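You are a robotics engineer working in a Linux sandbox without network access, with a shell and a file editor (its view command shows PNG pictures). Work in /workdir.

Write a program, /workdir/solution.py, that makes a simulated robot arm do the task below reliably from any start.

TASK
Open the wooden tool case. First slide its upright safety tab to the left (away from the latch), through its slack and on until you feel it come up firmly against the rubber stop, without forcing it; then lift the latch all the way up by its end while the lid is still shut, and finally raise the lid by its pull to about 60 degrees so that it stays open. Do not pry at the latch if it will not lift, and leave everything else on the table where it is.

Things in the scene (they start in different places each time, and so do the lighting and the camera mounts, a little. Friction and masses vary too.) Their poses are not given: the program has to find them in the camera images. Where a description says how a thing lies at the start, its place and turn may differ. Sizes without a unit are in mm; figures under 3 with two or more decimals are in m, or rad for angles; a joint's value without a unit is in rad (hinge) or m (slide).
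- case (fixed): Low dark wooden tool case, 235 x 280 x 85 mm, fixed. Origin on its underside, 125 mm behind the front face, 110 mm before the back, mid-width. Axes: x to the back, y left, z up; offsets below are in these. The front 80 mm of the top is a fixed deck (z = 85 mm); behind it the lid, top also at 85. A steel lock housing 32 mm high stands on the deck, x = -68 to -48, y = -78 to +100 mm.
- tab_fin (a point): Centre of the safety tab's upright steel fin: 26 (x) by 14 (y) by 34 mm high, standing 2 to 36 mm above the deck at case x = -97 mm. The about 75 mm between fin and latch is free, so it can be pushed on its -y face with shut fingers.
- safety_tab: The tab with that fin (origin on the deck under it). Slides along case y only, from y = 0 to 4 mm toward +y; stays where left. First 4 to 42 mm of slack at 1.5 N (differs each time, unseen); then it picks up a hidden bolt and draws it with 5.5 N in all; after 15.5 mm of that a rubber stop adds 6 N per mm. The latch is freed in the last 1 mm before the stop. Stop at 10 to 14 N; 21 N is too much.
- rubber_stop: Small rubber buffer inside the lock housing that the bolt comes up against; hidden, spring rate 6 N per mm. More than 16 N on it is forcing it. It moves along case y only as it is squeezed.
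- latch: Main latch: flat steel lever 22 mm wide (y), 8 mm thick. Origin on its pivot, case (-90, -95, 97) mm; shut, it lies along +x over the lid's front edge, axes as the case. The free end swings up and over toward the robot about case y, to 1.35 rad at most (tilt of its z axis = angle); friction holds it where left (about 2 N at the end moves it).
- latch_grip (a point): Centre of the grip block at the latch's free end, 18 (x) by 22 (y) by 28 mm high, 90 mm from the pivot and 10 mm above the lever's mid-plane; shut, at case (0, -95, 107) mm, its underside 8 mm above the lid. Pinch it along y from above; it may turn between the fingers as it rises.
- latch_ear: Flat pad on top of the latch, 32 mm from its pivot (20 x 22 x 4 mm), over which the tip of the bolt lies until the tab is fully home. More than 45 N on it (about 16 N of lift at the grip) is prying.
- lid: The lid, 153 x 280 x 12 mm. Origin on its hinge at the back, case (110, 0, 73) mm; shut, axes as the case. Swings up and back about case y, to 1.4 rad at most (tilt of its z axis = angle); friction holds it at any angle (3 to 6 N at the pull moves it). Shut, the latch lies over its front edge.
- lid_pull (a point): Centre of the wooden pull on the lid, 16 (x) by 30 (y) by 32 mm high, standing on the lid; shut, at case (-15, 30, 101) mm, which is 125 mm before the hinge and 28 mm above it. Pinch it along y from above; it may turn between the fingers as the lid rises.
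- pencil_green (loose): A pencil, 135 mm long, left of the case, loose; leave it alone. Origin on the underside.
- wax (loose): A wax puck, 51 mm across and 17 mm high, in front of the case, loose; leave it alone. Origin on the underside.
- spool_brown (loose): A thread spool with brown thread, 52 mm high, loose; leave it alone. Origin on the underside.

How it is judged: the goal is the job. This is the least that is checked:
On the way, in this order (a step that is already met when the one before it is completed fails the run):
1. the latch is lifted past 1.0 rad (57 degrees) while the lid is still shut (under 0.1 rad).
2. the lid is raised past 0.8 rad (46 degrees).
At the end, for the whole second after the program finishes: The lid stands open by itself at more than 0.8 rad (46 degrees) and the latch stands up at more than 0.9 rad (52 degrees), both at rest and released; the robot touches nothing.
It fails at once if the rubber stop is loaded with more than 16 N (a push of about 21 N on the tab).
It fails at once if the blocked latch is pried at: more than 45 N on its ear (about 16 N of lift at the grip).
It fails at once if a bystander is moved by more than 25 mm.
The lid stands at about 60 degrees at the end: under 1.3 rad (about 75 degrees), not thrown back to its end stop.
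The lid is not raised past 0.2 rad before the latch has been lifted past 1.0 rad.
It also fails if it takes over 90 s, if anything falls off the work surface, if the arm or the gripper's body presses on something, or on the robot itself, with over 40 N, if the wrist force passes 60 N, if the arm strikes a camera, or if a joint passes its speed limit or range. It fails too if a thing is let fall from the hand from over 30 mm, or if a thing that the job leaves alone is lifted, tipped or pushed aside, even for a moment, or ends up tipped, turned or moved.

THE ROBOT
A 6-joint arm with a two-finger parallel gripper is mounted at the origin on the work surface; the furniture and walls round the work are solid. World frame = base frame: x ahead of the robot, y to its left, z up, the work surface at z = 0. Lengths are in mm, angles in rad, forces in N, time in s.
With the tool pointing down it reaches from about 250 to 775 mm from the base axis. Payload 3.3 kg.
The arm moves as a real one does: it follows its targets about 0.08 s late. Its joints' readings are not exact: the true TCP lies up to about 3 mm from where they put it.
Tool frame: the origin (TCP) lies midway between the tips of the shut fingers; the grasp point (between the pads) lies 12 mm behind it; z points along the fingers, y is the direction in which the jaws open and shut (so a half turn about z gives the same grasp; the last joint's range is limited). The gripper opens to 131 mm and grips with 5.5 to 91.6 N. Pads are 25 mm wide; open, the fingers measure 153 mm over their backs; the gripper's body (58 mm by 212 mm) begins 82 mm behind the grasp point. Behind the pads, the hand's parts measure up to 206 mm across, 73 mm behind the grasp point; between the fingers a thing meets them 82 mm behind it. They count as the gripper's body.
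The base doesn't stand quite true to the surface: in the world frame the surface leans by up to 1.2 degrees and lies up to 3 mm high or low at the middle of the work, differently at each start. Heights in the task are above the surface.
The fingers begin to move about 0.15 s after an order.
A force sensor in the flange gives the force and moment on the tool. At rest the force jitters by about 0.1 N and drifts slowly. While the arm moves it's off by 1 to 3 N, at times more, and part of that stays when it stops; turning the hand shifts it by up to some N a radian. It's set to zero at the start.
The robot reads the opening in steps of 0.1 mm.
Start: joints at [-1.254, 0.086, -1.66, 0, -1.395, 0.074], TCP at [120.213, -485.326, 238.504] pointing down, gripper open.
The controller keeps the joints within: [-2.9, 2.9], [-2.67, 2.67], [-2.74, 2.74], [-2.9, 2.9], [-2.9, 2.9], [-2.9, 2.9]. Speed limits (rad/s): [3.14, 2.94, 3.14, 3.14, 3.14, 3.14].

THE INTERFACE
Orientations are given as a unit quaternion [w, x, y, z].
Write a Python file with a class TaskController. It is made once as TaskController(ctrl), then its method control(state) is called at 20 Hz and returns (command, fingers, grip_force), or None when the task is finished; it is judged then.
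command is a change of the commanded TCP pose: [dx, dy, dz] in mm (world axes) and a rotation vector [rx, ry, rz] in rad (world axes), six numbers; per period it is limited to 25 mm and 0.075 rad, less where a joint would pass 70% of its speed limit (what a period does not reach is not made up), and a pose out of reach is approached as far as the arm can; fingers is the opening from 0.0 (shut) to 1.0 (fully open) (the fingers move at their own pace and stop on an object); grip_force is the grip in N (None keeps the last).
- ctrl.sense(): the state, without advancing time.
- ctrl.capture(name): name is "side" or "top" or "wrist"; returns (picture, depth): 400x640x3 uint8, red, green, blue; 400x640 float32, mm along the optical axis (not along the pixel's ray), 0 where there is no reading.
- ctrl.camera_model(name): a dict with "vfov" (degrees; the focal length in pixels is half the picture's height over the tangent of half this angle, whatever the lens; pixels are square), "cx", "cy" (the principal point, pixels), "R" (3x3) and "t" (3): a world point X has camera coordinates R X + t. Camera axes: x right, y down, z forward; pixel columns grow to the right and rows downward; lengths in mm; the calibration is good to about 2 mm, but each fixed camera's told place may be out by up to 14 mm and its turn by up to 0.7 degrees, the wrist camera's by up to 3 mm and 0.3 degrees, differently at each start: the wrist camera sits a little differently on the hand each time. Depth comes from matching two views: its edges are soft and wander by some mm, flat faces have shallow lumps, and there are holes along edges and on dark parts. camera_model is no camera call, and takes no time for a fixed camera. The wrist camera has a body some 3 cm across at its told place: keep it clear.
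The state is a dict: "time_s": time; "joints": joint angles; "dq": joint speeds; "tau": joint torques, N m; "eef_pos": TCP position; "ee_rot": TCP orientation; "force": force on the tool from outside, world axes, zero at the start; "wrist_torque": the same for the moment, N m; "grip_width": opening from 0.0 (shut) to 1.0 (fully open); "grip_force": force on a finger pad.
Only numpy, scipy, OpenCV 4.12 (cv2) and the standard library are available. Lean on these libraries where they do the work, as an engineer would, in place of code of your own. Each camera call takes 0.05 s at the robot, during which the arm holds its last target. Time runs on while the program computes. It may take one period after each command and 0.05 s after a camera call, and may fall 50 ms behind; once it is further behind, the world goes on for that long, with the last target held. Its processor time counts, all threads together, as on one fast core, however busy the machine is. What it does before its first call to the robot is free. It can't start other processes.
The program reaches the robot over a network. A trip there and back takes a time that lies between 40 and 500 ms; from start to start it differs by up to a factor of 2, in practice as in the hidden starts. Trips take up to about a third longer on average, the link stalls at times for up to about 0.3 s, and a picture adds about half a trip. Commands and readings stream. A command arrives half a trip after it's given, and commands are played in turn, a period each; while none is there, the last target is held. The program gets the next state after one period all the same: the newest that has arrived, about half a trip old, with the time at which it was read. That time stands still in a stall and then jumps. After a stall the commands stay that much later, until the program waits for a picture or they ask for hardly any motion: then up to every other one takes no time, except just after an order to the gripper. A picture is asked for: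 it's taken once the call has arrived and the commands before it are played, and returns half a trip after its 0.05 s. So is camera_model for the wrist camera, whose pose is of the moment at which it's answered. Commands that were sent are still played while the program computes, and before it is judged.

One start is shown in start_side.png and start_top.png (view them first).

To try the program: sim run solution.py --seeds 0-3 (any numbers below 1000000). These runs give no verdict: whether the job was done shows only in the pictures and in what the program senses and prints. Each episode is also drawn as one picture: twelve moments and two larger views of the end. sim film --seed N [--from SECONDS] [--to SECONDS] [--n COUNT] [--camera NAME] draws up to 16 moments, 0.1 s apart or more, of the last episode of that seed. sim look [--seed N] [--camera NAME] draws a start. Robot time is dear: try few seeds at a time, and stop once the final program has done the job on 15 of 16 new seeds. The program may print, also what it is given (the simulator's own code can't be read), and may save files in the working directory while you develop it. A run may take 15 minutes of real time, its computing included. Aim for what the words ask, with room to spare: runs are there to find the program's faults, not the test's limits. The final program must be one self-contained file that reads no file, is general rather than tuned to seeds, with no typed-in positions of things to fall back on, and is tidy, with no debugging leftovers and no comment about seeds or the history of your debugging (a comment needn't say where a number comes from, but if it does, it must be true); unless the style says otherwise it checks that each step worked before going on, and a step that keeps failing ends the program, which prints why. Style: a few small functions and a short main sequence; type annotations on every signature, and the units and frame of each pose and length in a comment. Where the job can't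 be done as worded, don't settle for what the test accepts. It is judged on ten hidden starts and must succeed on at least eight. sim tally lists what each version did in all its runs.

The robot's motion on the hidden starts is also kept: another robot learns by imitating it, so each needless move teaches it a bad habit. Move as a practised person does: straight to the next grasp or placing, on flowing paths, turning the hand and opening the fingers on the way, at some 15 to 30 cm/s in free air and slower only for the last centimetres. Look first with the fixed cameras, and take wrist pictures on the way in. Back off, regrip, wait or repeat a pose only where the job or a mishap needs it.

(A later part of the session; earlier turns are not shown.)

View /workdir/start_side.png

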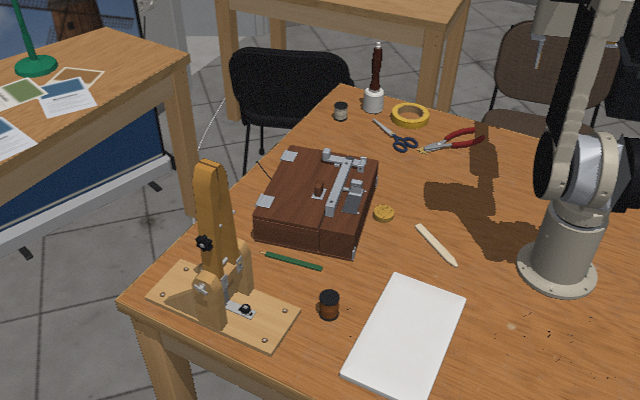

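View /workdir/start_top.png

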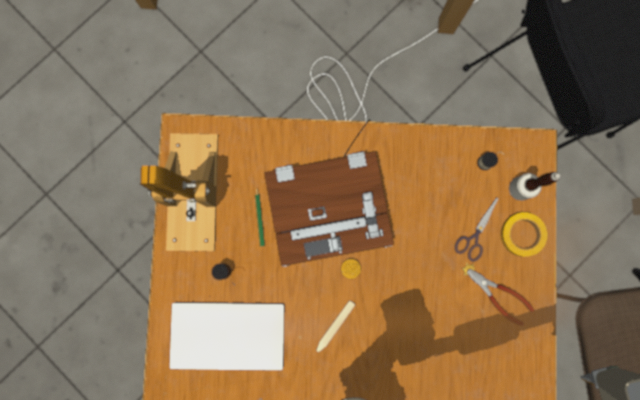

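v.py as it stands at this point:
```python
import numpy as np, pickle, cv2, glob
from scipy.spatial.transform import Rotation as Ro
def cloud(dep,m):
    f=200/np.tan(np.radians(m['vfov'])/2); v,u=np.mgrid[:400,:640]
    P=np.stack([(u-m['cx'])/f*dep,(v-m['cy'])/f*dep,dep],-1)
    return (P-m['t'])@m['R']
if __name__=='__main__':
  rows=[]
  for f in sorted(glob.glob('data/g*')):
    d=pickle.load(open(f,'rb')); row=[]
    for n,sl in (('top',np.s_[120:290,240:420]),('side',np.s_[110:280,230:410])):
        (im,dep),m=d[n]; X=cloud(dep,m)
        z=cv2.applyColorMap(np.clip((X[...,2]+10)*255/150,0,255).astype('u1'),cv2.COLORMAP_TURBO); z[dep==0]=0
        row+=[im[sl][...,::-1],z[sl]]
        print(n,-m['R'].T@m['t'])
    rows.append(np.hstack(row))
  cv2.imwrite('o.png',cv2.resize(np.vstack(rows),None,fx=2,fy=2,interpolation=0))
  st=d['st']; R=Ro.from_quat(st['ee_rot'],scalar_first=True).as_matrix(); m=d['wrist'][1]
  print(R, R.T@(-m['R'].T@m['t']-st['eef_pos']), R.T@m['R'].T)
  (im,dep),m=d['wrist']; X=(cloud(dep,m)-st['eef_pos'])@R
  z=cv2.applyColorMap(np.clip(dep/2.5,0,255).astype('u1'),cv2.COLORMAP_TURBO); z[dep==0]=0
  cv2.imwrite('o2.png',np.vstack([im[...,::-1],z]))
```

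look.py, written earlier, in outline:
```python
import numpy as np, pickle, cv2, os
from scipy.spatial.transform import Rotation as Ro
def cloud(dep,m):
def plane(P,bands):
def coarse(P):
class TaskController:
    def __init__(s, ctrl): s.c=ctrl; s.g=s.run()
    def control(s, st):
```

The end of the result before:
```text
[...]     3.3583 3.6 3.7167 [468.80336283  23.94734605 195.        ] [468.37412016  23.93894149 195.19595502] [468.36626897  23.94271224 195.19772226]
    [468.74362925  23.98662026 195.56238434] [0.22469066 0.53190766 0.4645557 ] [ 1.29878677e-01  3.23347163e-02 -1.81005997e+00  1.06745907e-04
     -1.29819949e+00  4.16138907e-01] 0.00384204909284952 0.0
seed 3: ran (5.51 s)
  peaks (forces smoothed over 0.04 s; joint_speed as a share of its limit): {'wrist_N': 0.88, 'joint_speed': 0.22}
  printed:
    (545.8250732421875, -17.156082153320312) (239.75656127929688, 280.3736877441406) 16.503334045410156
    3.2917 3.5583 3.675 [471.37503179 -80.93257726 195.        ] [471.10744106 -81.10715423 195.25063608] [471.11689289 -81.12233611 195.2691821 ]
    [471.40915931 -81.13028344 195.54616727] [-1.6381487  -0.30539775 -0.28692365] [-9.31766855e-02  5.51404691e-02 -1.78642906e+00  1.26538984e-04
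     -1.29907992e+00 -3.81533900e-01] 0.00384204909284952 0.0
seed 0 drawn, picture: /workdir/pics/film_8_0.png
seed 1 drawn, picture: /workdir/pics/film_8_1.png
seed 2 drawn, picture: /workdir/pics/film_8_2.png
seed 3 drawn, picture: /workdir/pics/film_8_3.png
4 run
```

```bash
cd /workdir; cat > v2.py <<'E'
from v import *
rows=[]
for f in sorted(glob.glob('data/l_*')):
    d=pickle.load(open(f,'rb')); (im,dep),m=d['wrist']; X=cloud(dep,m)
    z=cv2.applyColorMap(np.clip((X[...,2]-60)*255/80,0,255).astype('u1'),cv2.COLORMAP_TURBO); z[dep==0]=0
    rows.append(np.hstack([im[:310,:,::-1],z[:310]]))
    st=d['st2']; R=Ro.from_quat(st['ee_rot'],scalar_first=True).as_matrix()
    print(R.T@(-m['R'].T@m['t']-st['eef_pos']), Ro.from_matrix(R.T@m['R'].T).as_rotvec())
cv2.imwrite('o.png',np.vstack(rows))
cv2.imwrite('o2.png',cv2.resize(im[40:300,150:520,::-1],None,fx=4,fy=4,interpolation=cv2.INTER_CUBIC))
np.set_printoptions(precision=2,suppress=True)
for s in d['log'][::2]: print(s['time_s'],s['eef_pos'],s['force'],round(s['grip_width']*131,1))
E
python3 v2.py
```

View /workdir/o.png

View /workdir/o2.png

```text
[  69.79709342   16.61244306 -182.54664086] [-0.1826446  -0.18340404  1.56316295]
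[  69.79543948   16.59379554 -182.5253677 ] [-0.18266037 -0.18344998  1.5631343 ]
[  69.7989862    16.60021565 -182.54534806] [-0.18264337 -0.18336904  1.56317234]
[  69.79102356   16.61436186 -182.52944455] [-0.18266456 -0.18341896  1.56317266]
0.8167 [ 120.17 -485.09  238.05] [-0.12  0.16 -0.08] 131.0
0.925 [ 120.18 -485.09  238.07] [-0.11  0.13  0.06] 131.0
1.0083 [ 120.18 -485.1   238.07] [-0.07 -0.05 -0.02] 131.0
1.1167 [ 120.78 -484.25  238.6 ] [-0.58 -0.97 -0.01] 130.1
1.2167 [ 124.16 -477.93  238.12] [-0.49 -0.51  0.11] 113.0
1.3083 [ 129.9  -468.76  237.16] [-0.71  0.04  1.29] 92.4
1.425 [ 140.   -453.42  236.04] [ 1.8   0.5  -0.68] 65.2
1.5083 [ 148.63 -440.07  235.13] [-0.22  0.04  0.34] 45.8
1.6 [ 159.34 -423.31  233.89] [-0.88  1.63 -1.36] 24.3
1.7167 [ 174.77 -399.01  232.03] [-0.61 -0.35 -0.41] 3.1
1.7917 [ 184.02 -384.01  231.04] [-1.92  1.11  0.72] 0.6
1.875 [ 196.05 -365.92  229.61] [0.55 0.91 1.98] 0.5
2.025 [ 220.73 -326.92  226.44] [ 0.19  0.53 -0.59] 0.5
2.1083 [ 235.41 -304.08  224.78] [-0.1   1.49 -0.27] 0.5
2.2167 [ 255.04 -273.28  222.5 ] [ 2.2   1.23 -1.38] 0.5
2.325 [ 274.9  -241.55  220.11] [1.53 1.47 0.8 ] 0.5
2.4167 [ 292.21 -214.58  218.07] [ 1.17 -0.01  1.17] 0.5
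2.5 [ 307.92 -189.94  216.29] [ 2.1   2.67 -0.56] 0.5
2.6167 [ 328.88 -155.98  214.49] [2.83 2.76 2.74] 0.5
2.725 [ 345.66 -126.26  210.74] [1.26 0.19 0.75] 0.5
2.8167 [ 361.89 -100.9   208.7 ] [0.33 1.79 1.6 ] 0.5
2.9083 [377.76 -76.3  206.92] [ 0.99  2.07 -0.29] 0.5
3.0083 [394.05 -50.81 204.96] [-0.06  3.24 -0.18] 0.5
3.1167 [410.49 -25.11 202.98] [2.39 2.47 0.34] 0.5
3.2167 [424.33  -3.49 201.31] [ 2.2   3.8  -0.95] 0.5
3.3083 [435.76  14.32 199.95] [ 0.93  4.54 -0.52] 0.5
3.4167 [447.46  32.54 198.54] [2.68 4.02 0.88] 0.5
3.5083 [456.05  45.31 197.62] [-0.05  4.01  0.33] 0.5
4.1167 [472.66  67.2  195.19] [0.86 3.74 0.04] 0.5
4.2167 [472.69  67.21 195.21] [ 0.81  3.44 -0.16] 0.5
4.325 [472.97  67.28 195.49] [ 0.82  3.7  -0.13] 0.5
4.425 [473.06  67.29 195.58] [ 0.78  3.54 -0.09] 0.5
```

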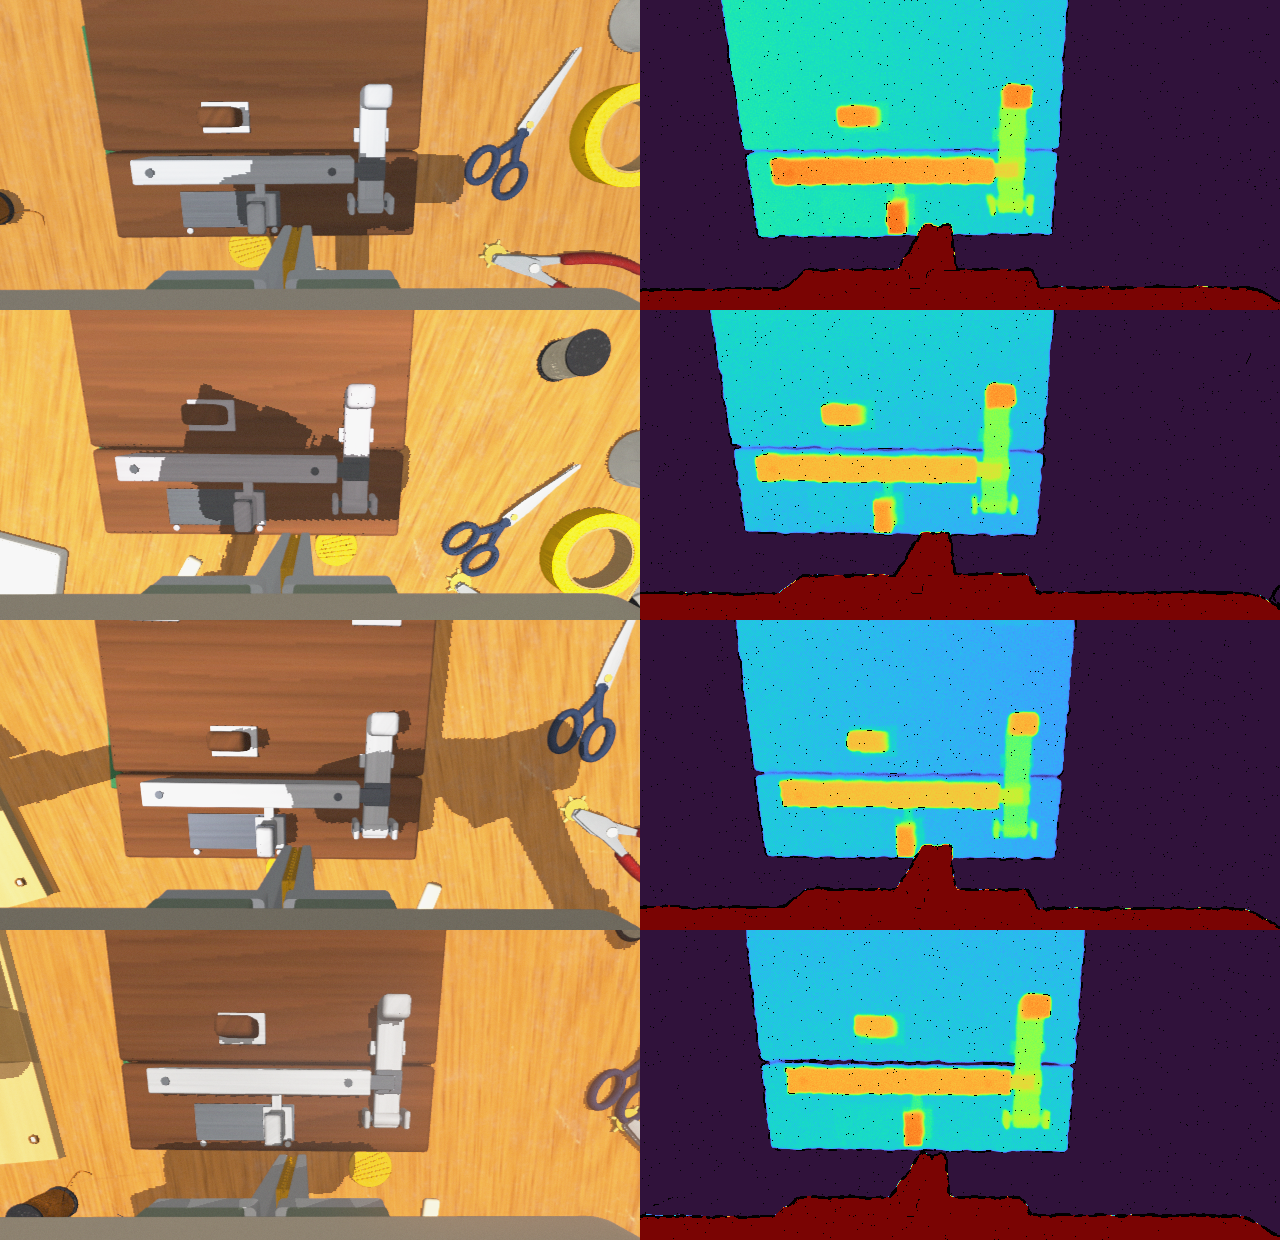

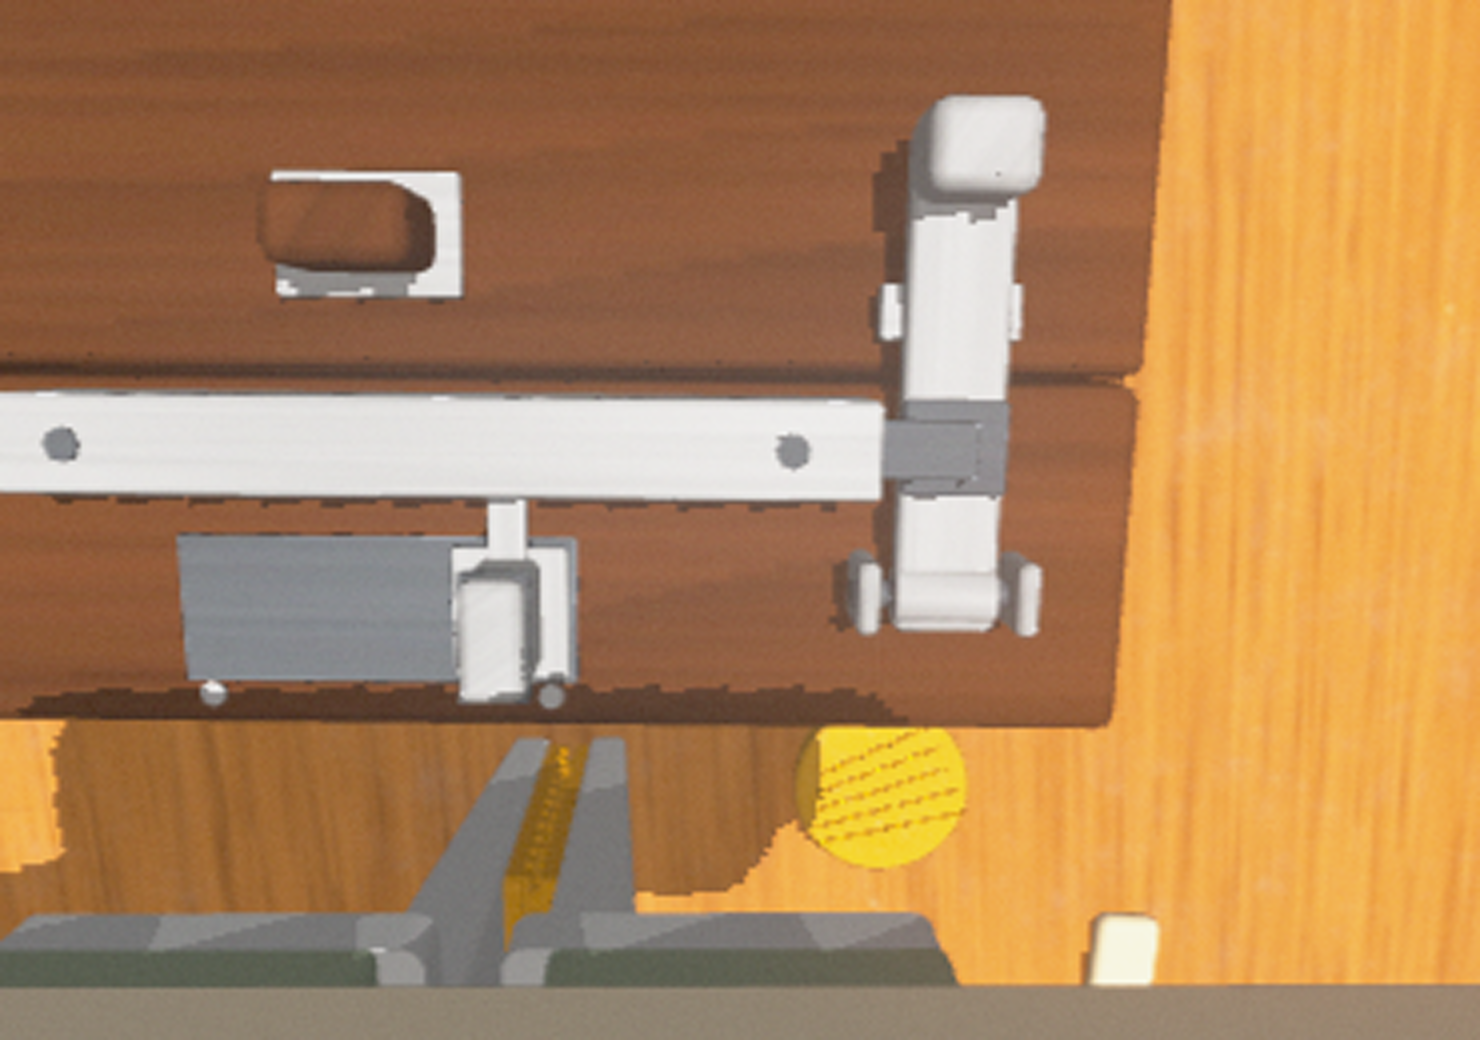

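```bash
cd /workdir; cat > v3.py <<'E'
from v import *
import look
np.set_printoptions(precision=2,suppress=True)
tiles=[]
for f in sorted(glob.glob('data/l_*')):
    d=pickle.load(open(f,'rb')); (im,dep),m=d['wrist']; X=cloud(dep,m); P=X[dep>0]
    o,yaw=d['coarse']; Rc=Ro.from_euler('z',yaw); Q=Rc.inv().apply(P-o)
    k=(abs(Q[:,0])<110)&(abs(Q[:,1])<130)&(abs(Q[:,2]-85)<20)
    c=look.plane(Q[k],(10,4,2)); print(f,c*[57.3,57.3,1], 'table',look.plane(Q[abs(Q[:,2])<15],(10,4,2))*[57.3,57.3,1])
    n=np.r_[-c[:2],1]; T=Ro.align_vectors(n,[0,0,1])[0]; Q=T.inv().apply(Q-[0,0,c[2]])
    k=(Q[:,2]>26)&(Q[:,2]<45)&(abs(Q[:,0])<150)&(abs(Q[:,1])<170); Q=Q[k]
    ij=((Q[:,:2]+200)/2).astype(int); g=np.zeros((200,200),'u1'); g[ij[:,0],ij[:,1]]=1
    N,lab,st,cen=cv2.connectedComponentsWithStats(g); C=[]
    for i in range(1,N):
        if st[i,4]>30:
            q=Q[lab[ij[:,0],ij[:,1]]==i]; r=cv2.minAreaRect(q[:,:2].astype('f4')); print(cen[i][::-1]*2-199,np.array(r[0]),np.array(r[1]),round(r[2],2),np.median(q[:,2]).round(1)); C.append(cen[i][::-1]*2-199)
    s=d['st2']; R=Ro.from_quat(s['ee_rot'],scalar_first=True).as_matrix(); F=(P-s['eef_pos'])@R
    for a,b in ((-60,-50),(-45,-35),(-35,-25),(-25,-15),(-15,-5),(-5,5)):
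        q=F[(F[:,2]>a)&(F[:,2]<b)&(abs(F[:,1])<40)&(abs(F[:,0])<40)]
        if len(q): print('  finger',a,b,len(q),np.percentile(q[:,0],[50,95]),np.percentile(q[:,1],[2,98]),np.percentile(q[:,1],[2,98]).mean().round(2),q[:,2].max().round(1))
E
python3 v3.py
```

```text
data/l_552_-38.pk [-0.22  1.15 84.72] table [-0.14  1.15 -0.42]
[-106.31   -0.33] [-107.04    0.19] [27.91 15.75] 1.73 35.0
[-67.14   3.71] [-67.35  -0.35] [ 21.15 199.06] 0.14 31.8
[-24.12  27.22] [-24.09  26.95] [15.26 29.82] 0.01 31.4
[ -9.08 -97.84] [ -8.99 -97.87] [17.9  22.15] 0.09 35.2
  finger -60 -50 453 [10.42 11.2 ] [-9.34 12.84] 1.75 -50.0
  finger -45 -35 380 [10.57 11.34] [-10.66  12.41] 0.87 -35.0
  finger -35 -25 298 [10.45 11.44] [-12.31  11.51] -0.4 -25.1
  finger -25 -15 223 [10.63 11.41] [-7.  10.3] 1.65 -15.2
  finger -15 -5 165 [10.76 11.31] [-8.    9.57] 0.79 -5.3
  finger -5 5 55 [ 9.56 10.93] [-21.02  10.57] -5.22 4.9
data/l_553_-15.pk [ 1.06  0.45 82.23] table [ 1.13  0.41 -2.81]
[-96.54  11.23] [-97.04  11.55] [16.55 27.43] 88.76 35.0
[-57.18  17.81] [-57.74  12.56] [199.01  21.57] 88.99 31.7
[-14.31  39.12] [-14.47  39.34] [29.96 15.13] 87.21 31.4
[ -0.35 -85.41] [ -0.19 -85.63] [18.36 23.06] 2.88 35.4
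  finger -60 -50 459 [12.41 13.13] [-10.14  11.63] 0.75 -50.0
  finger -45 -35 364 [12.48 13.33] [-10.32  10.24] -0.04 -35.0
  finger -35 -25 282 [12.41 13.24] [-9.06 10.22] 0.58 -25.0
  finger -25 -15 226 [12.34 13.09] [-9.36  9.88] 0.26 -15.2
  finger -15 -5 156 [12.41 13.09] [-33.72   9.39] -12.16 -5.4
  finger -5 5 43 [10.9 12.2] [-15.37  19.1 ] 1.86 4.9
data/l_573_34.pk [-0.23  0.88 79.82] table [-0.16  0.89 -5.48]
[-110.93   -7.18] [-111.43   -7.53] [28.22 17.62] 5.17 35.2
[-71.07  -1.7 ] [-71.45  -5.68] [199.13  21.65] 89.12 31.8
[-28.02  21.03] [-28.08  21.63] [15.63 30.51] 0.0 31.5
[ -14.87 -104.01] [ -14.49 -104.2 ] [22.58 17.73] 89.82 35.4
  finger -60 -50 404 [10.12 10.79] [-10.12  15.22] 2.55 -50.0
  finger -45 -35 374 [10.07 10.71] [-12.11  11.14] -0.48 -35.1
  finger -35 -25 298 [ 9.93 10.55] [-14.68  10.78] -1.95 -25.1
  finger -25 -15 224 [10.02 10.59] [-9.38 10.43] 0.53 -15.0
  finger -15 -5 193 [ 9.67 10.52] [-9.58  9.79] 0.11 -5.1
  finger -5 5 78 [ 9.06 10.26] [-18.34   9.5 ] -4.42 4.7
data/l_573_97.pk [-1.25  0.14 81.64] table [-1.15  0.14 -3.6 ]
[-90.45 -15.24] [-91.6  -15.09] [28.51 15.65] 0.6 35.2
[-52.11  -9.15] [-52.44 -13.58] [199.82  20.68] 89.3 31.8
[-9.21 12.97] [-9.51 13.15] [30.1  15.26] 89.58 31.4
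[   5.13 -111.93] [   5.05 -112.57] [23.16 18.39] 89.83 35.2
  finger -60 -50 390 [11.03 11.72] [-11.82  11.05] -0.38 -50.0
  finger -45 -35 405 [10.86 11.7 ] [-11.9    8.78] -1.56 -35.0
  finger -35 -25 271 [10.95 11.75] [-12.2    8.02] -2.09 -25.0
  finger -25 -15 223 [10.73 11.65] [-11.01   8.27] -1.37 -15.2
  finger -15 -5 171 [11.   11.85] [-13.86   6.33] -3.77 -5.1
  finger -5 5 51 [ 9.69 11.43] [-20.43   6.75] -6.84 4.8
```

```bash
cd /workdir; cat > solution.py <<'E'
"""Open the tool case: slide the safety tab home, lift the latch, raise the lid.

Units: mm, rad, N, s. Frames: world = robot base; case = origin on the case's
underside, x to its back, y left, z up; tool = origin at the TCP, z along the fingers.
"""
from collections.abc import Iterator
from dataclasses import dataclass
from typing import Any

import cv2
import numpy as np
from scipy import ndimage
from scipy.interpolate import BSpline
from scipy.spatial.transform import Rotation

Array = np.ndarray
Command = tuple[Array, float, float]
Motion = Iterator[Command]

PERIOD = 0.05  # s
X, Y, Z = np.eye(3)

# The case: mm, case frame, everything shut.
DECK = 85.0
OUTLINE = np.array([235.0, 280.0])
OUTLINE_CENTRE = np.array([-7.5, 0.0, 0.0])
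HOUSING = np.array([-58.0, 11.0, 101.0])
FIN = np.array([-97.0, 2.0, 104.0])
LATCH_PIVOT = np.array([-90.0, -95.0, 97.0])
LATCH_GRIP = np.array([0.0, -95.0, 107.0])
LID_HINGE = np.array([110.0, 0.0, 73.0])
LID_PULL = np.array([-15.0, 30.0, 101.0])
FIN_WIDTH, GRIP_WIDTH, PULL_WIDTH = 14.0, 22.0, 30.0  # mm along case y

# The hand.
FULL_OPENING = 131.0  # mm
PAD_DEPTH = 12.0  # mm from the TCP back to the grasp point
FINGER = 11.0  # mm, thickness of a finger along tool y
HAND_DOWN = Rotation.from_rotvec(np.pi * X)  # tool in the case frame: jaws along y
SPEED, ACCEL = 280.0, 700.0  # mm/s and mm/s^2 in free air


class StepFailed(Exception):
    """A step of the job did not work."""


@dataclass
class Frame:
    """A pose in the world: origin in mm, and orientation."""
    origin: Array
    rot: Rotation

    def to_world(self, points: Array) -> Array:
        return self.rot.apply(points) + self.origin

    def to_local(self, points: Array) -> Array:
        return self.rot.inv().apply(points - self.origin)


def tcp_frame(state: dict) -> Frame:
    """The measured tool pose."""
    return Frame(np.array(state["eef_pos"]), Rotation.from_quat(state["ee_rot"], scalar_first=True))


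# ---------------------------------------------------------------- seeing

def point_cloud(depth: Array, model: dict) -> Array:
    """Depth picture to points (mm) in the frame the camera model is given in."""
    focal = depth.shape[0] / 2 / np.tan(np.radians(model["vfov"]) / 2)
    row, col = np.nonzero(depth)
    rays = np.c_[(col - model["cx"]) / focal, (row - model["cy"]) / focal, np.ones(len(row))]
    return (rays * depth[row, col, None] - model["t"]) @ model["R"]


def level_frame(points: Array, bands: tuple[float, ...]) -> Frame:
    """Frame on the main near-level plane of the points (mm), fitted within shrinking bands (mm)."""
    if len(points) < 200:
        raise StepFailed("too few depth readings")
    design = np.c_[points[:, :2], np.ones(len(points))]
    plane = np.median(points[:, 2]) * Z
    for band in bands:
        near = np.abs(points[:, 2] - design @ plane) < band
        plane = np.linalg.lstsq(design[near], points[near, 2], rcond=None)[0]
    return Frame(plane[2] * Z, Rotation.align_vectors([-plane[0], -plane[1], 1.0], Z)[0])


def blobs(points: Array, cell: float) -> list[Array]:
    """Connected patches of the points seen from above, largest first, as their cells' xy (mm)."""
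    if len(points) == 0:
        raise StepFailed("nothing stands at the height of the case's top")
    corner = points[:, :2].min(axis=0)
    index = ((points[:, :2] - corner) / cell).astype(int)
    grid = np.zeros(index.max(axis=0) + 1, bool)
    grid[tuple(index.T)] = True
    labels, count = ndimage.label(ndimage.binary_opening(grid, np.ones((2, 2))))
    patches = [corner + (np.argwhere(labels == i + 1) + 0.5) * cell for i in range(count)]
    return sorted(patches, key=len, reverse=True)


def find_case(cloud: Array) -> Frame:
    """Rough case pose from a fixed camera's points (mm, world)."""
    reach = np.hypot(cloud[:, 0], cloud[:, 1])
    cloud = cloud[(reach > 200) & (reach < 900) & (cloud[:, 2] > -50)]
    table = level_frame(cloud[cloud[:, 2] < 45][::5], (25, 12, 6))
    height = table.to_local(cloud)[:, 2]
    for patch in blobs(cloud[(height > DECK - 15) & (height < DECK + 50)], 5.0):
        centre, size, degrees = cv2.minAreaRect(patch.astype(np.float32))
        if np.abs(np.sort(size) - OUTLINE).max() > 25:
            continue
        rot = Rotation.from_euler("z", degrees + 90 * (size[0] > size[1]), degrees=True)
        middle = Frame(np.r_[centre, 0.0], rot)
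        raised = middle.to_local(cloud[height > DECK + 18])
        raised = raised[(np.abs(raised[:, :2]) < OUTLINE / 2).all(axis=1)]
        if np.median(raised[:, 0]) > 0:  # the fittings stand on the front half
            middle.rot = rot * Rotation.from_rotvec(np.pi * Z)
        return Frame(middle.to_world(-OUTLINE_CENTRE), middle.rot)
    raise StepFailed("no box of the case's size in view")


def refine_case(cloud: Array, rough: Frame) -> tuple[Frame, float]:
    """Exact case pose, and the fin's case y (mm), from the wrist camera's points (mm, world)."""
    local = rough.to_local(cloud)
    local = local[(np.abs(local[:, :2]) < OUTLINE / 2 + 40).all(axis=1)]
    deck = level_frame(local[np.abs(local[:, 2] - DECK) < 20][::5], (10, 4, 2))
    local = deck.to_local(local)
    tops = [p.mean(axis=0) for p in blobs(local[(local[:, 2] > 27) & (local[:, 2] < 45)], 2.0) if len(p) > 30]
    if len(tops) < 4:
        raise StepFailed("the housing, fin, latch grip and pull are not all in view")
    nominal = np.array([LATCH_GRIP, LID_PULL, FIN]) * [1, 1, 0]
    expected = nominal[:, :2] + tops[0] - HOUSING[:2]  # the housing is the largest top
    seen = np.array([[*min(tops, key=lambda top: np.linalg.norm(top - e)), 0.0] for e in expected])
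    turn = Rotation.align_vectors(seen[1] - seen[0], nominal[1] - nominal[0])[0]
    fit = Frame(seen[:2].mean(axis=0) - turn.apply(nominal[:2].mean(axis=0)), turn)
    misfit = fit.to_local(seen) - nominal
    if np.abs(misfit[:2]).max() > 2.5 or np.abs(misfit[2]).max() > 7:
        raise StepFailed("the fittings seen do not match the case")
    origin = rough.to_world(deck.to_world(fit.to_world(-DECK * Z)))
    return Frame(origin, rough.rot * deck.rot * turn), FIN[1] + misfit[2, 1]


# ---------------------------------------------------------------- moving

class Arm:
    """The commanded pose and the newest state. Positions are in mm in the frame `work`."""

    def __init__(self, state: dict) -> None:
        self.state = state
        self.target = tcp_frame(state)
        self.work = Frame(np.zeros(3), Rotation.identity())
        self.opening = FULL_OPENING  # mm
        self.grip = 20.0  # N
        self.tare = np.zeros(3)  # N, world

    def commanded(self) -> Array:
        return self.work.to_local(self.target.origin)

    def measured(self) -> Array:
        return self.work.to_local(self.state["eef_pos"])

    def force(self) -> Array:
        """Force on the tool since the last taring (N, work axes)."""
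        return self.work.rot.inv().apply(self.state["force"] - self.tare)

    def width(self) -> float:
        """Measured opening (mm)."""
        return self.state["grip_width"] * FULL_OPENING

    def step(self, position: Array, rot: Rotation | None = None) -> Command:
        """One period's command towards a TCP position, and an orientation (world) if given."""
        goal = Frame(self.work.to_world(position), self.target.rot if rot is None else rot)
        change = np.r_[goal.origin - self.target.origin, (goal.rot * self.target.rot.inv()).as_rotvec()]
        self.target = goal
        return change, self.opening / FULL_OPENING, self.grip


def pace(length: float, speed: float, accel: float) -> Array:
    """Distance (mm) covered after each period of a move from rest to rest."""
    ramp = min(speed / accel, np.sqrt(length / accel))  # s
    total = ramp + length / (accel * ramp)
    times = np.linspace(0, total, int(np.ceil(total / PERIOD)) + 1)
    covered = np.cumsum(np.minimum(ramp, np.minimum(times, total - times)))[1:-1]
    return length * covered / covered[-1]


def glide(arm: Arm, *points: Array, speed: float = SPEED) -> Motion:
    """Flow to the last point (mm, work frame), rounding the others, and square the hand to the frame."""
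    corners = np.array([arm.commanded(), *points])
    degree = min(2, len(points))
    knots = np.r_[[0] * degree, np.linspace(0, 1, len(corners) - degree + 1), [1] * degree]
    path = BSpline(knots, corners, degree)(np.linspace(0, 1, 200))
    along = np.r_[0, np.cumsum(np.linalg.norm(np.diff(path, axis=0), axis=1))]
    start = arm.target.rot
    turn = (arm.work.rot * HAND_DOWN * start.inv()).as_rotvec()
    for s in pace(along[-1], speed, ACCEL):
        position = np.array([np.interp(s, along, axis) for axis in path.T])
        yield arm.step(position, Rotation.from_rotvec(turn * s / along[-1]) * start)


def hold(arm: Arm, n: int) -> Motion:
    for _ in range(n):
        yield arm.step(arm.commanded())


def push_tab(arm: Arm) -> Motion:
    arm.tare = arm.state["force"].copy()
    p = arm.commanded()
    free = p[1]
    bolt = False
    for _ in range(500):
        y, f = arm.measured()[1], -arm.force()[1]
        bolt |= f > 3.7
        if not bolt:
            free = y
        if f > 11:
            break
        limit = max(free + 13.5, y + (13 - f) / 6)
        p[1] += np.clip(limit - p[1], 0 if f < 9 else -1, 20 * PERIOD)
        yield arm.step(p)
    yield from hold(arm, 10)


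def swing(arm: Arm, pivot: Array, grasp: Array, angle: float, speed: float) -> Motion:
    r = grasp - pivot
    radius = np.hypot(r[0], r[2])
    for s in pace(abs(angle) * radius, speed, 150):
        yield arm.step(pivot + Rotation.from_rotvec(np.sign(angle) * s / radius * Y).apply(r) - PAD_DEPTH * Z)


def open_case(ctrl: Any, arm: Arm) -> Motion:
    mount = ctrl.camera_model("wrist")
    tool = tcp_frame(ctrl.sense())
    mount = {**mount, "R": mount["R"] @ tool.rot.as_matrix(), "t": mount["R"] @ tool.origin + mount["t"]}
    arm.work = find_case(point_cloud(ctrl.capture("top")[1], ctrl.camera_model("top")))
    arm.opening = 0.0
    yield from glide(arm, FIN + [-15, -40, 85])
    depth = ctrl.capture("wrist")[1]
    arm.work, fin_y = refine_case(tcp_frame(ctrl.sense()).to_world(point_cloud(depth, mount)), arm.work)
    p = np.array([FIN[0], fin_y - 7 - FINGER - 7, DECK + 14])
    arm.phase = "down"
    yield from glide(arm, p + 50 * Z, p, speed=180)
    arm.phase = "wait"
    yield from hold(arm, 14)
    arm.phase = "push"
    yield from push_tab(arm)
    arm.phase = "tolatch"
    g = LATCH_GRIP + 3 * Z
    p = arm.commanded()
    for i, c in enumerate(glide(arm, p + [0, -12, 5], p + [0, -20, 60], g + 50 * Z, g - PAD_DEPTH * Z, speed=200)):
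        if arm.commanded()[2] > 130:
            arm.opening = 46
        yield c
    arm.phase = "wait"
    yield from hold(arm, 14)
    arm.tare = arm.state["force"].copy()
    arm.phase = "pinch"
    arm.opening, arm.grip = 0, 7.0
    yield from hold(arm, 24)
    arm.phase = "latch"
    yield from swing(arm, LATCH_PIVOT, g, -1.38, 70)
    yield from hold(arm, 14)
    arm.phase = "tolid"
    arm.opening = 54
    yield from hold(arm, 10)
    p = arm.commanded()
    g = LID_PULL + 7 * Z
    yield from glide(arm, p + [45, 0, 10], g + 70 * Z, g - PAD_DEPTH * Z, speed=200)
    arm.phase = "wait"
    yield from hold(arm, 14)
    arm.tare = arm.state["force"].copy()
    arm.phase = "pinch"
    arm.opening, arm.grip = 0, 18.0
    yield from hold(arm, 24)
    arm.phase = "lid"
    yield from swing(arm, LID_HINGE, g, 1.05, 90)
    yield from hold(arm, 14)
    arm.phase = "away"
    arm.opening = 54
    yield from hold(arm, 10)
    yield from glide(arm, arm.commanded() + [10, 0, 60])


class TaskController:
    def __init__(self, ctrl: Any) -> None:
        self.arm = Arm(ctrl.sense())
        self.job = open_case(ctrl, self.arm)

    def control(self, state: dict) -> Command | None:
        self.arm.state = state
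        try:
            return next(self.job, None)
        except StepFailed as failure:
            print(f"Stopped: {failure}.")
            return None
E
cat > tail.py <<'E'

import pickle, os
_TC = TaskController
class TaskController(_TC):
    def __init__(s, ctrl):
        s.log=[]; s.pics=[]; s.ctrl=ctrl
        class W:
            def sense(_): return ctrl.sense()
            def camera_model(_,n): return ctrl.camera_model(n)
            def capture(_,n):
                r=ctrl.capture(n); s.pics.append((n,r,ctrl.sense())); return r
        super().__init__(W())
    def control(s, st):
        c=super().control(st); a=s.arm
        g=s.job; names=[]
        while g is not None and hasattr(g,'gi_code'):
            names.append(g.gi_code.co_name); g=g.gi_yieldfrom
        s.log.append(dict(t=st['time_s'],ph=getattr(a,'phase','/'.join(names[1:])),cmd=a.commanded(),pos=a.measured(),f=a.force(),raw=a.work.rot.inv().apply(st['force']),m=a.work.rot.inv().apply(st['wrist_torque']),w=a.width(),gf=st['grip_force']))
        if c is None:
            n=f'/workdir/data/r_{int(a.work.origin[0])}_{int(a.work.origin[1])}.pk'; print(n, a.work.origin.round(1), a.work.rot.as_rotvec(degrees=True).round(1))
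            pickle.dump((s.log,s.pics,a.work.origin,a.work.rot.as_quat()),open(n,'wb'))
        return c
E
cat > pl.py <<'E'
import pickle,sys,numpy as np,cv2
def plot(fs,sel=None):
    rows=[]
    for f in fs:
        L=pickle.load(open(f,'rb'))[0]
        if sel: L=[l for l in L if any(s in l['ph'] for s in sel)]
        H=330; im=np.full((H,1600,3),255,'u1'); n=len(L); X=lambda i:int(30+i*1560/n); Y=lambda v:int(H/2-v*10)
        for v in range(-16,17,2):
            cv2.line(im,(30,Y(v)),(1600,Y(v)),(225,)*3 if v else (120,)*3); cv2.putText(im,str(v),(0,Y(v)+4),0,.35,(0,0,0))
        for k,c in enumerate(((0,0,220),(0,150,0),(220,0,0))):
            cv2.polylines(im,[np.array([(X(i),Y(l['f'][k])) for i,l in enumerate(L)])],False,c,1,cv2.LINE_AA)
        cv2.polylines(im,[np.array([(X(i),Y(l['gf']/2)) for i,l in enumerate(L)])],False,(150,150,150),1,cv2.LINE_AA)
        j=0
        for i,l in enumerate(L):
            if i==0 or l['ph']!=L[i-1]['ph']:
                j+=1; cv2.line(im,(X(i),0),(X(i),H),(200,180,180)); cv2.putText(im,f"{l['ph'].split('/')[-1]} {l['t']:.1f}",(X(i)+2,12+12*(j%3)),0,.38,(0,0,0))
        cv2.putText(im,f,(40,H-8),0,.5,(0,0,0)); rows.append(im)
    cv2.imwrite('o.png',np.vstack(rows))
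if __name__=='__main__': plot(sys.argv[1:])
E
python3 - <<'E'
import glob,pickle,time,numpy as np,solution as S
for f in sorted(glob.glob('data/l_*')):
    d=pickle.load(open(f,'rb')); t=time.process_time()
    r=S.find_case(S.point_cloud(d['top'][0][1],d['top'][1])); t1=time.process_time()
    c,y=S.refine_case(S.point_cloud(d['wrist'][0][1],d['wrist'][1]),r)
    print(r.origin,c.origin,c.rot.as_rotvec(degrees=True),y,t1-t,time.process_time()-t1)
E
cat solution.py tail.py > dev.py; sim run dev.py --seeds 0-2; python3 pl.py data/r_*
```

View /workdir/o.png

```text
[552.2106436  -38.27437684   0.        ] [ 5.43590215e+02 -3.90378237e+01 -2.97262099e-01] [ 1.16975208  0.17331445 -2.49505671] 2.0673921775626907 0.09065154899999994 0.11029278600000003
[552.47246296 -15.31865865   0.        ] [551.73291498  -4.39061837  -2.71052958] [ 0.60450625 -1.03592043 16.06579115] -0.29842024404020595 0.08311164300000007 0.09322519399999996
[572.60559463  35.23033244   0.        ] [557.73857639  31.37885197  -5.27808666] [  0.9248401    0.08773945 -17.01017141] 0.9875492365873169 0.08077456100000013 0.0964992549999999
[573.02456567  96.78459851   0.        ] [575.46831682  80.44107301  -3.5166903 ] [ 0.21979771  1.19971439 -5.74963849] 1.6737577973677606 0.09465538200000001 0.09873501799999995
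seed 0: ran (45.24 s)
  peaks (forces smoothed over 0.04 s; joint_speed as a share of its limit): {'wrist_N': 21.12, 'joint_speed': 0.22}
  printed:
    /workdir/data/r_545_-36.pk [545.2 -36.8  -0.8] [ 1.2  0.2 -1.7]
seed 1: ran (45.73 s)
  peaks (forces smoothed over 0.04 s; joint_speed as a share of its limit): {'wrist_N': 28.6, 'joint_speed': 0.25}
  printed:
    /workdir/data/r_577_82.pk [577.2  82.4  -3.9] [ 0.2  1.2 -5.8]
seed 2: ran (45.64 s)
  peaks (forces smoothed over 0.04 s; joint_speed as a share of its limit): {'wrist_N': 15.56, 'joint_speed': 0.24}
  printed:
    /workdir/data/r_558_33.pk [558.9  33.2  -5.6] [  0.9   0.1 -16.9]
seed 0 drawn, picture: /workdir/pics/film_11_0.png
seed 1 drawn, picture: /workdir/pics/film_11_1.png
seed 2 drawn, picture: /workdir/pics/film_11_2.png
3 run
```

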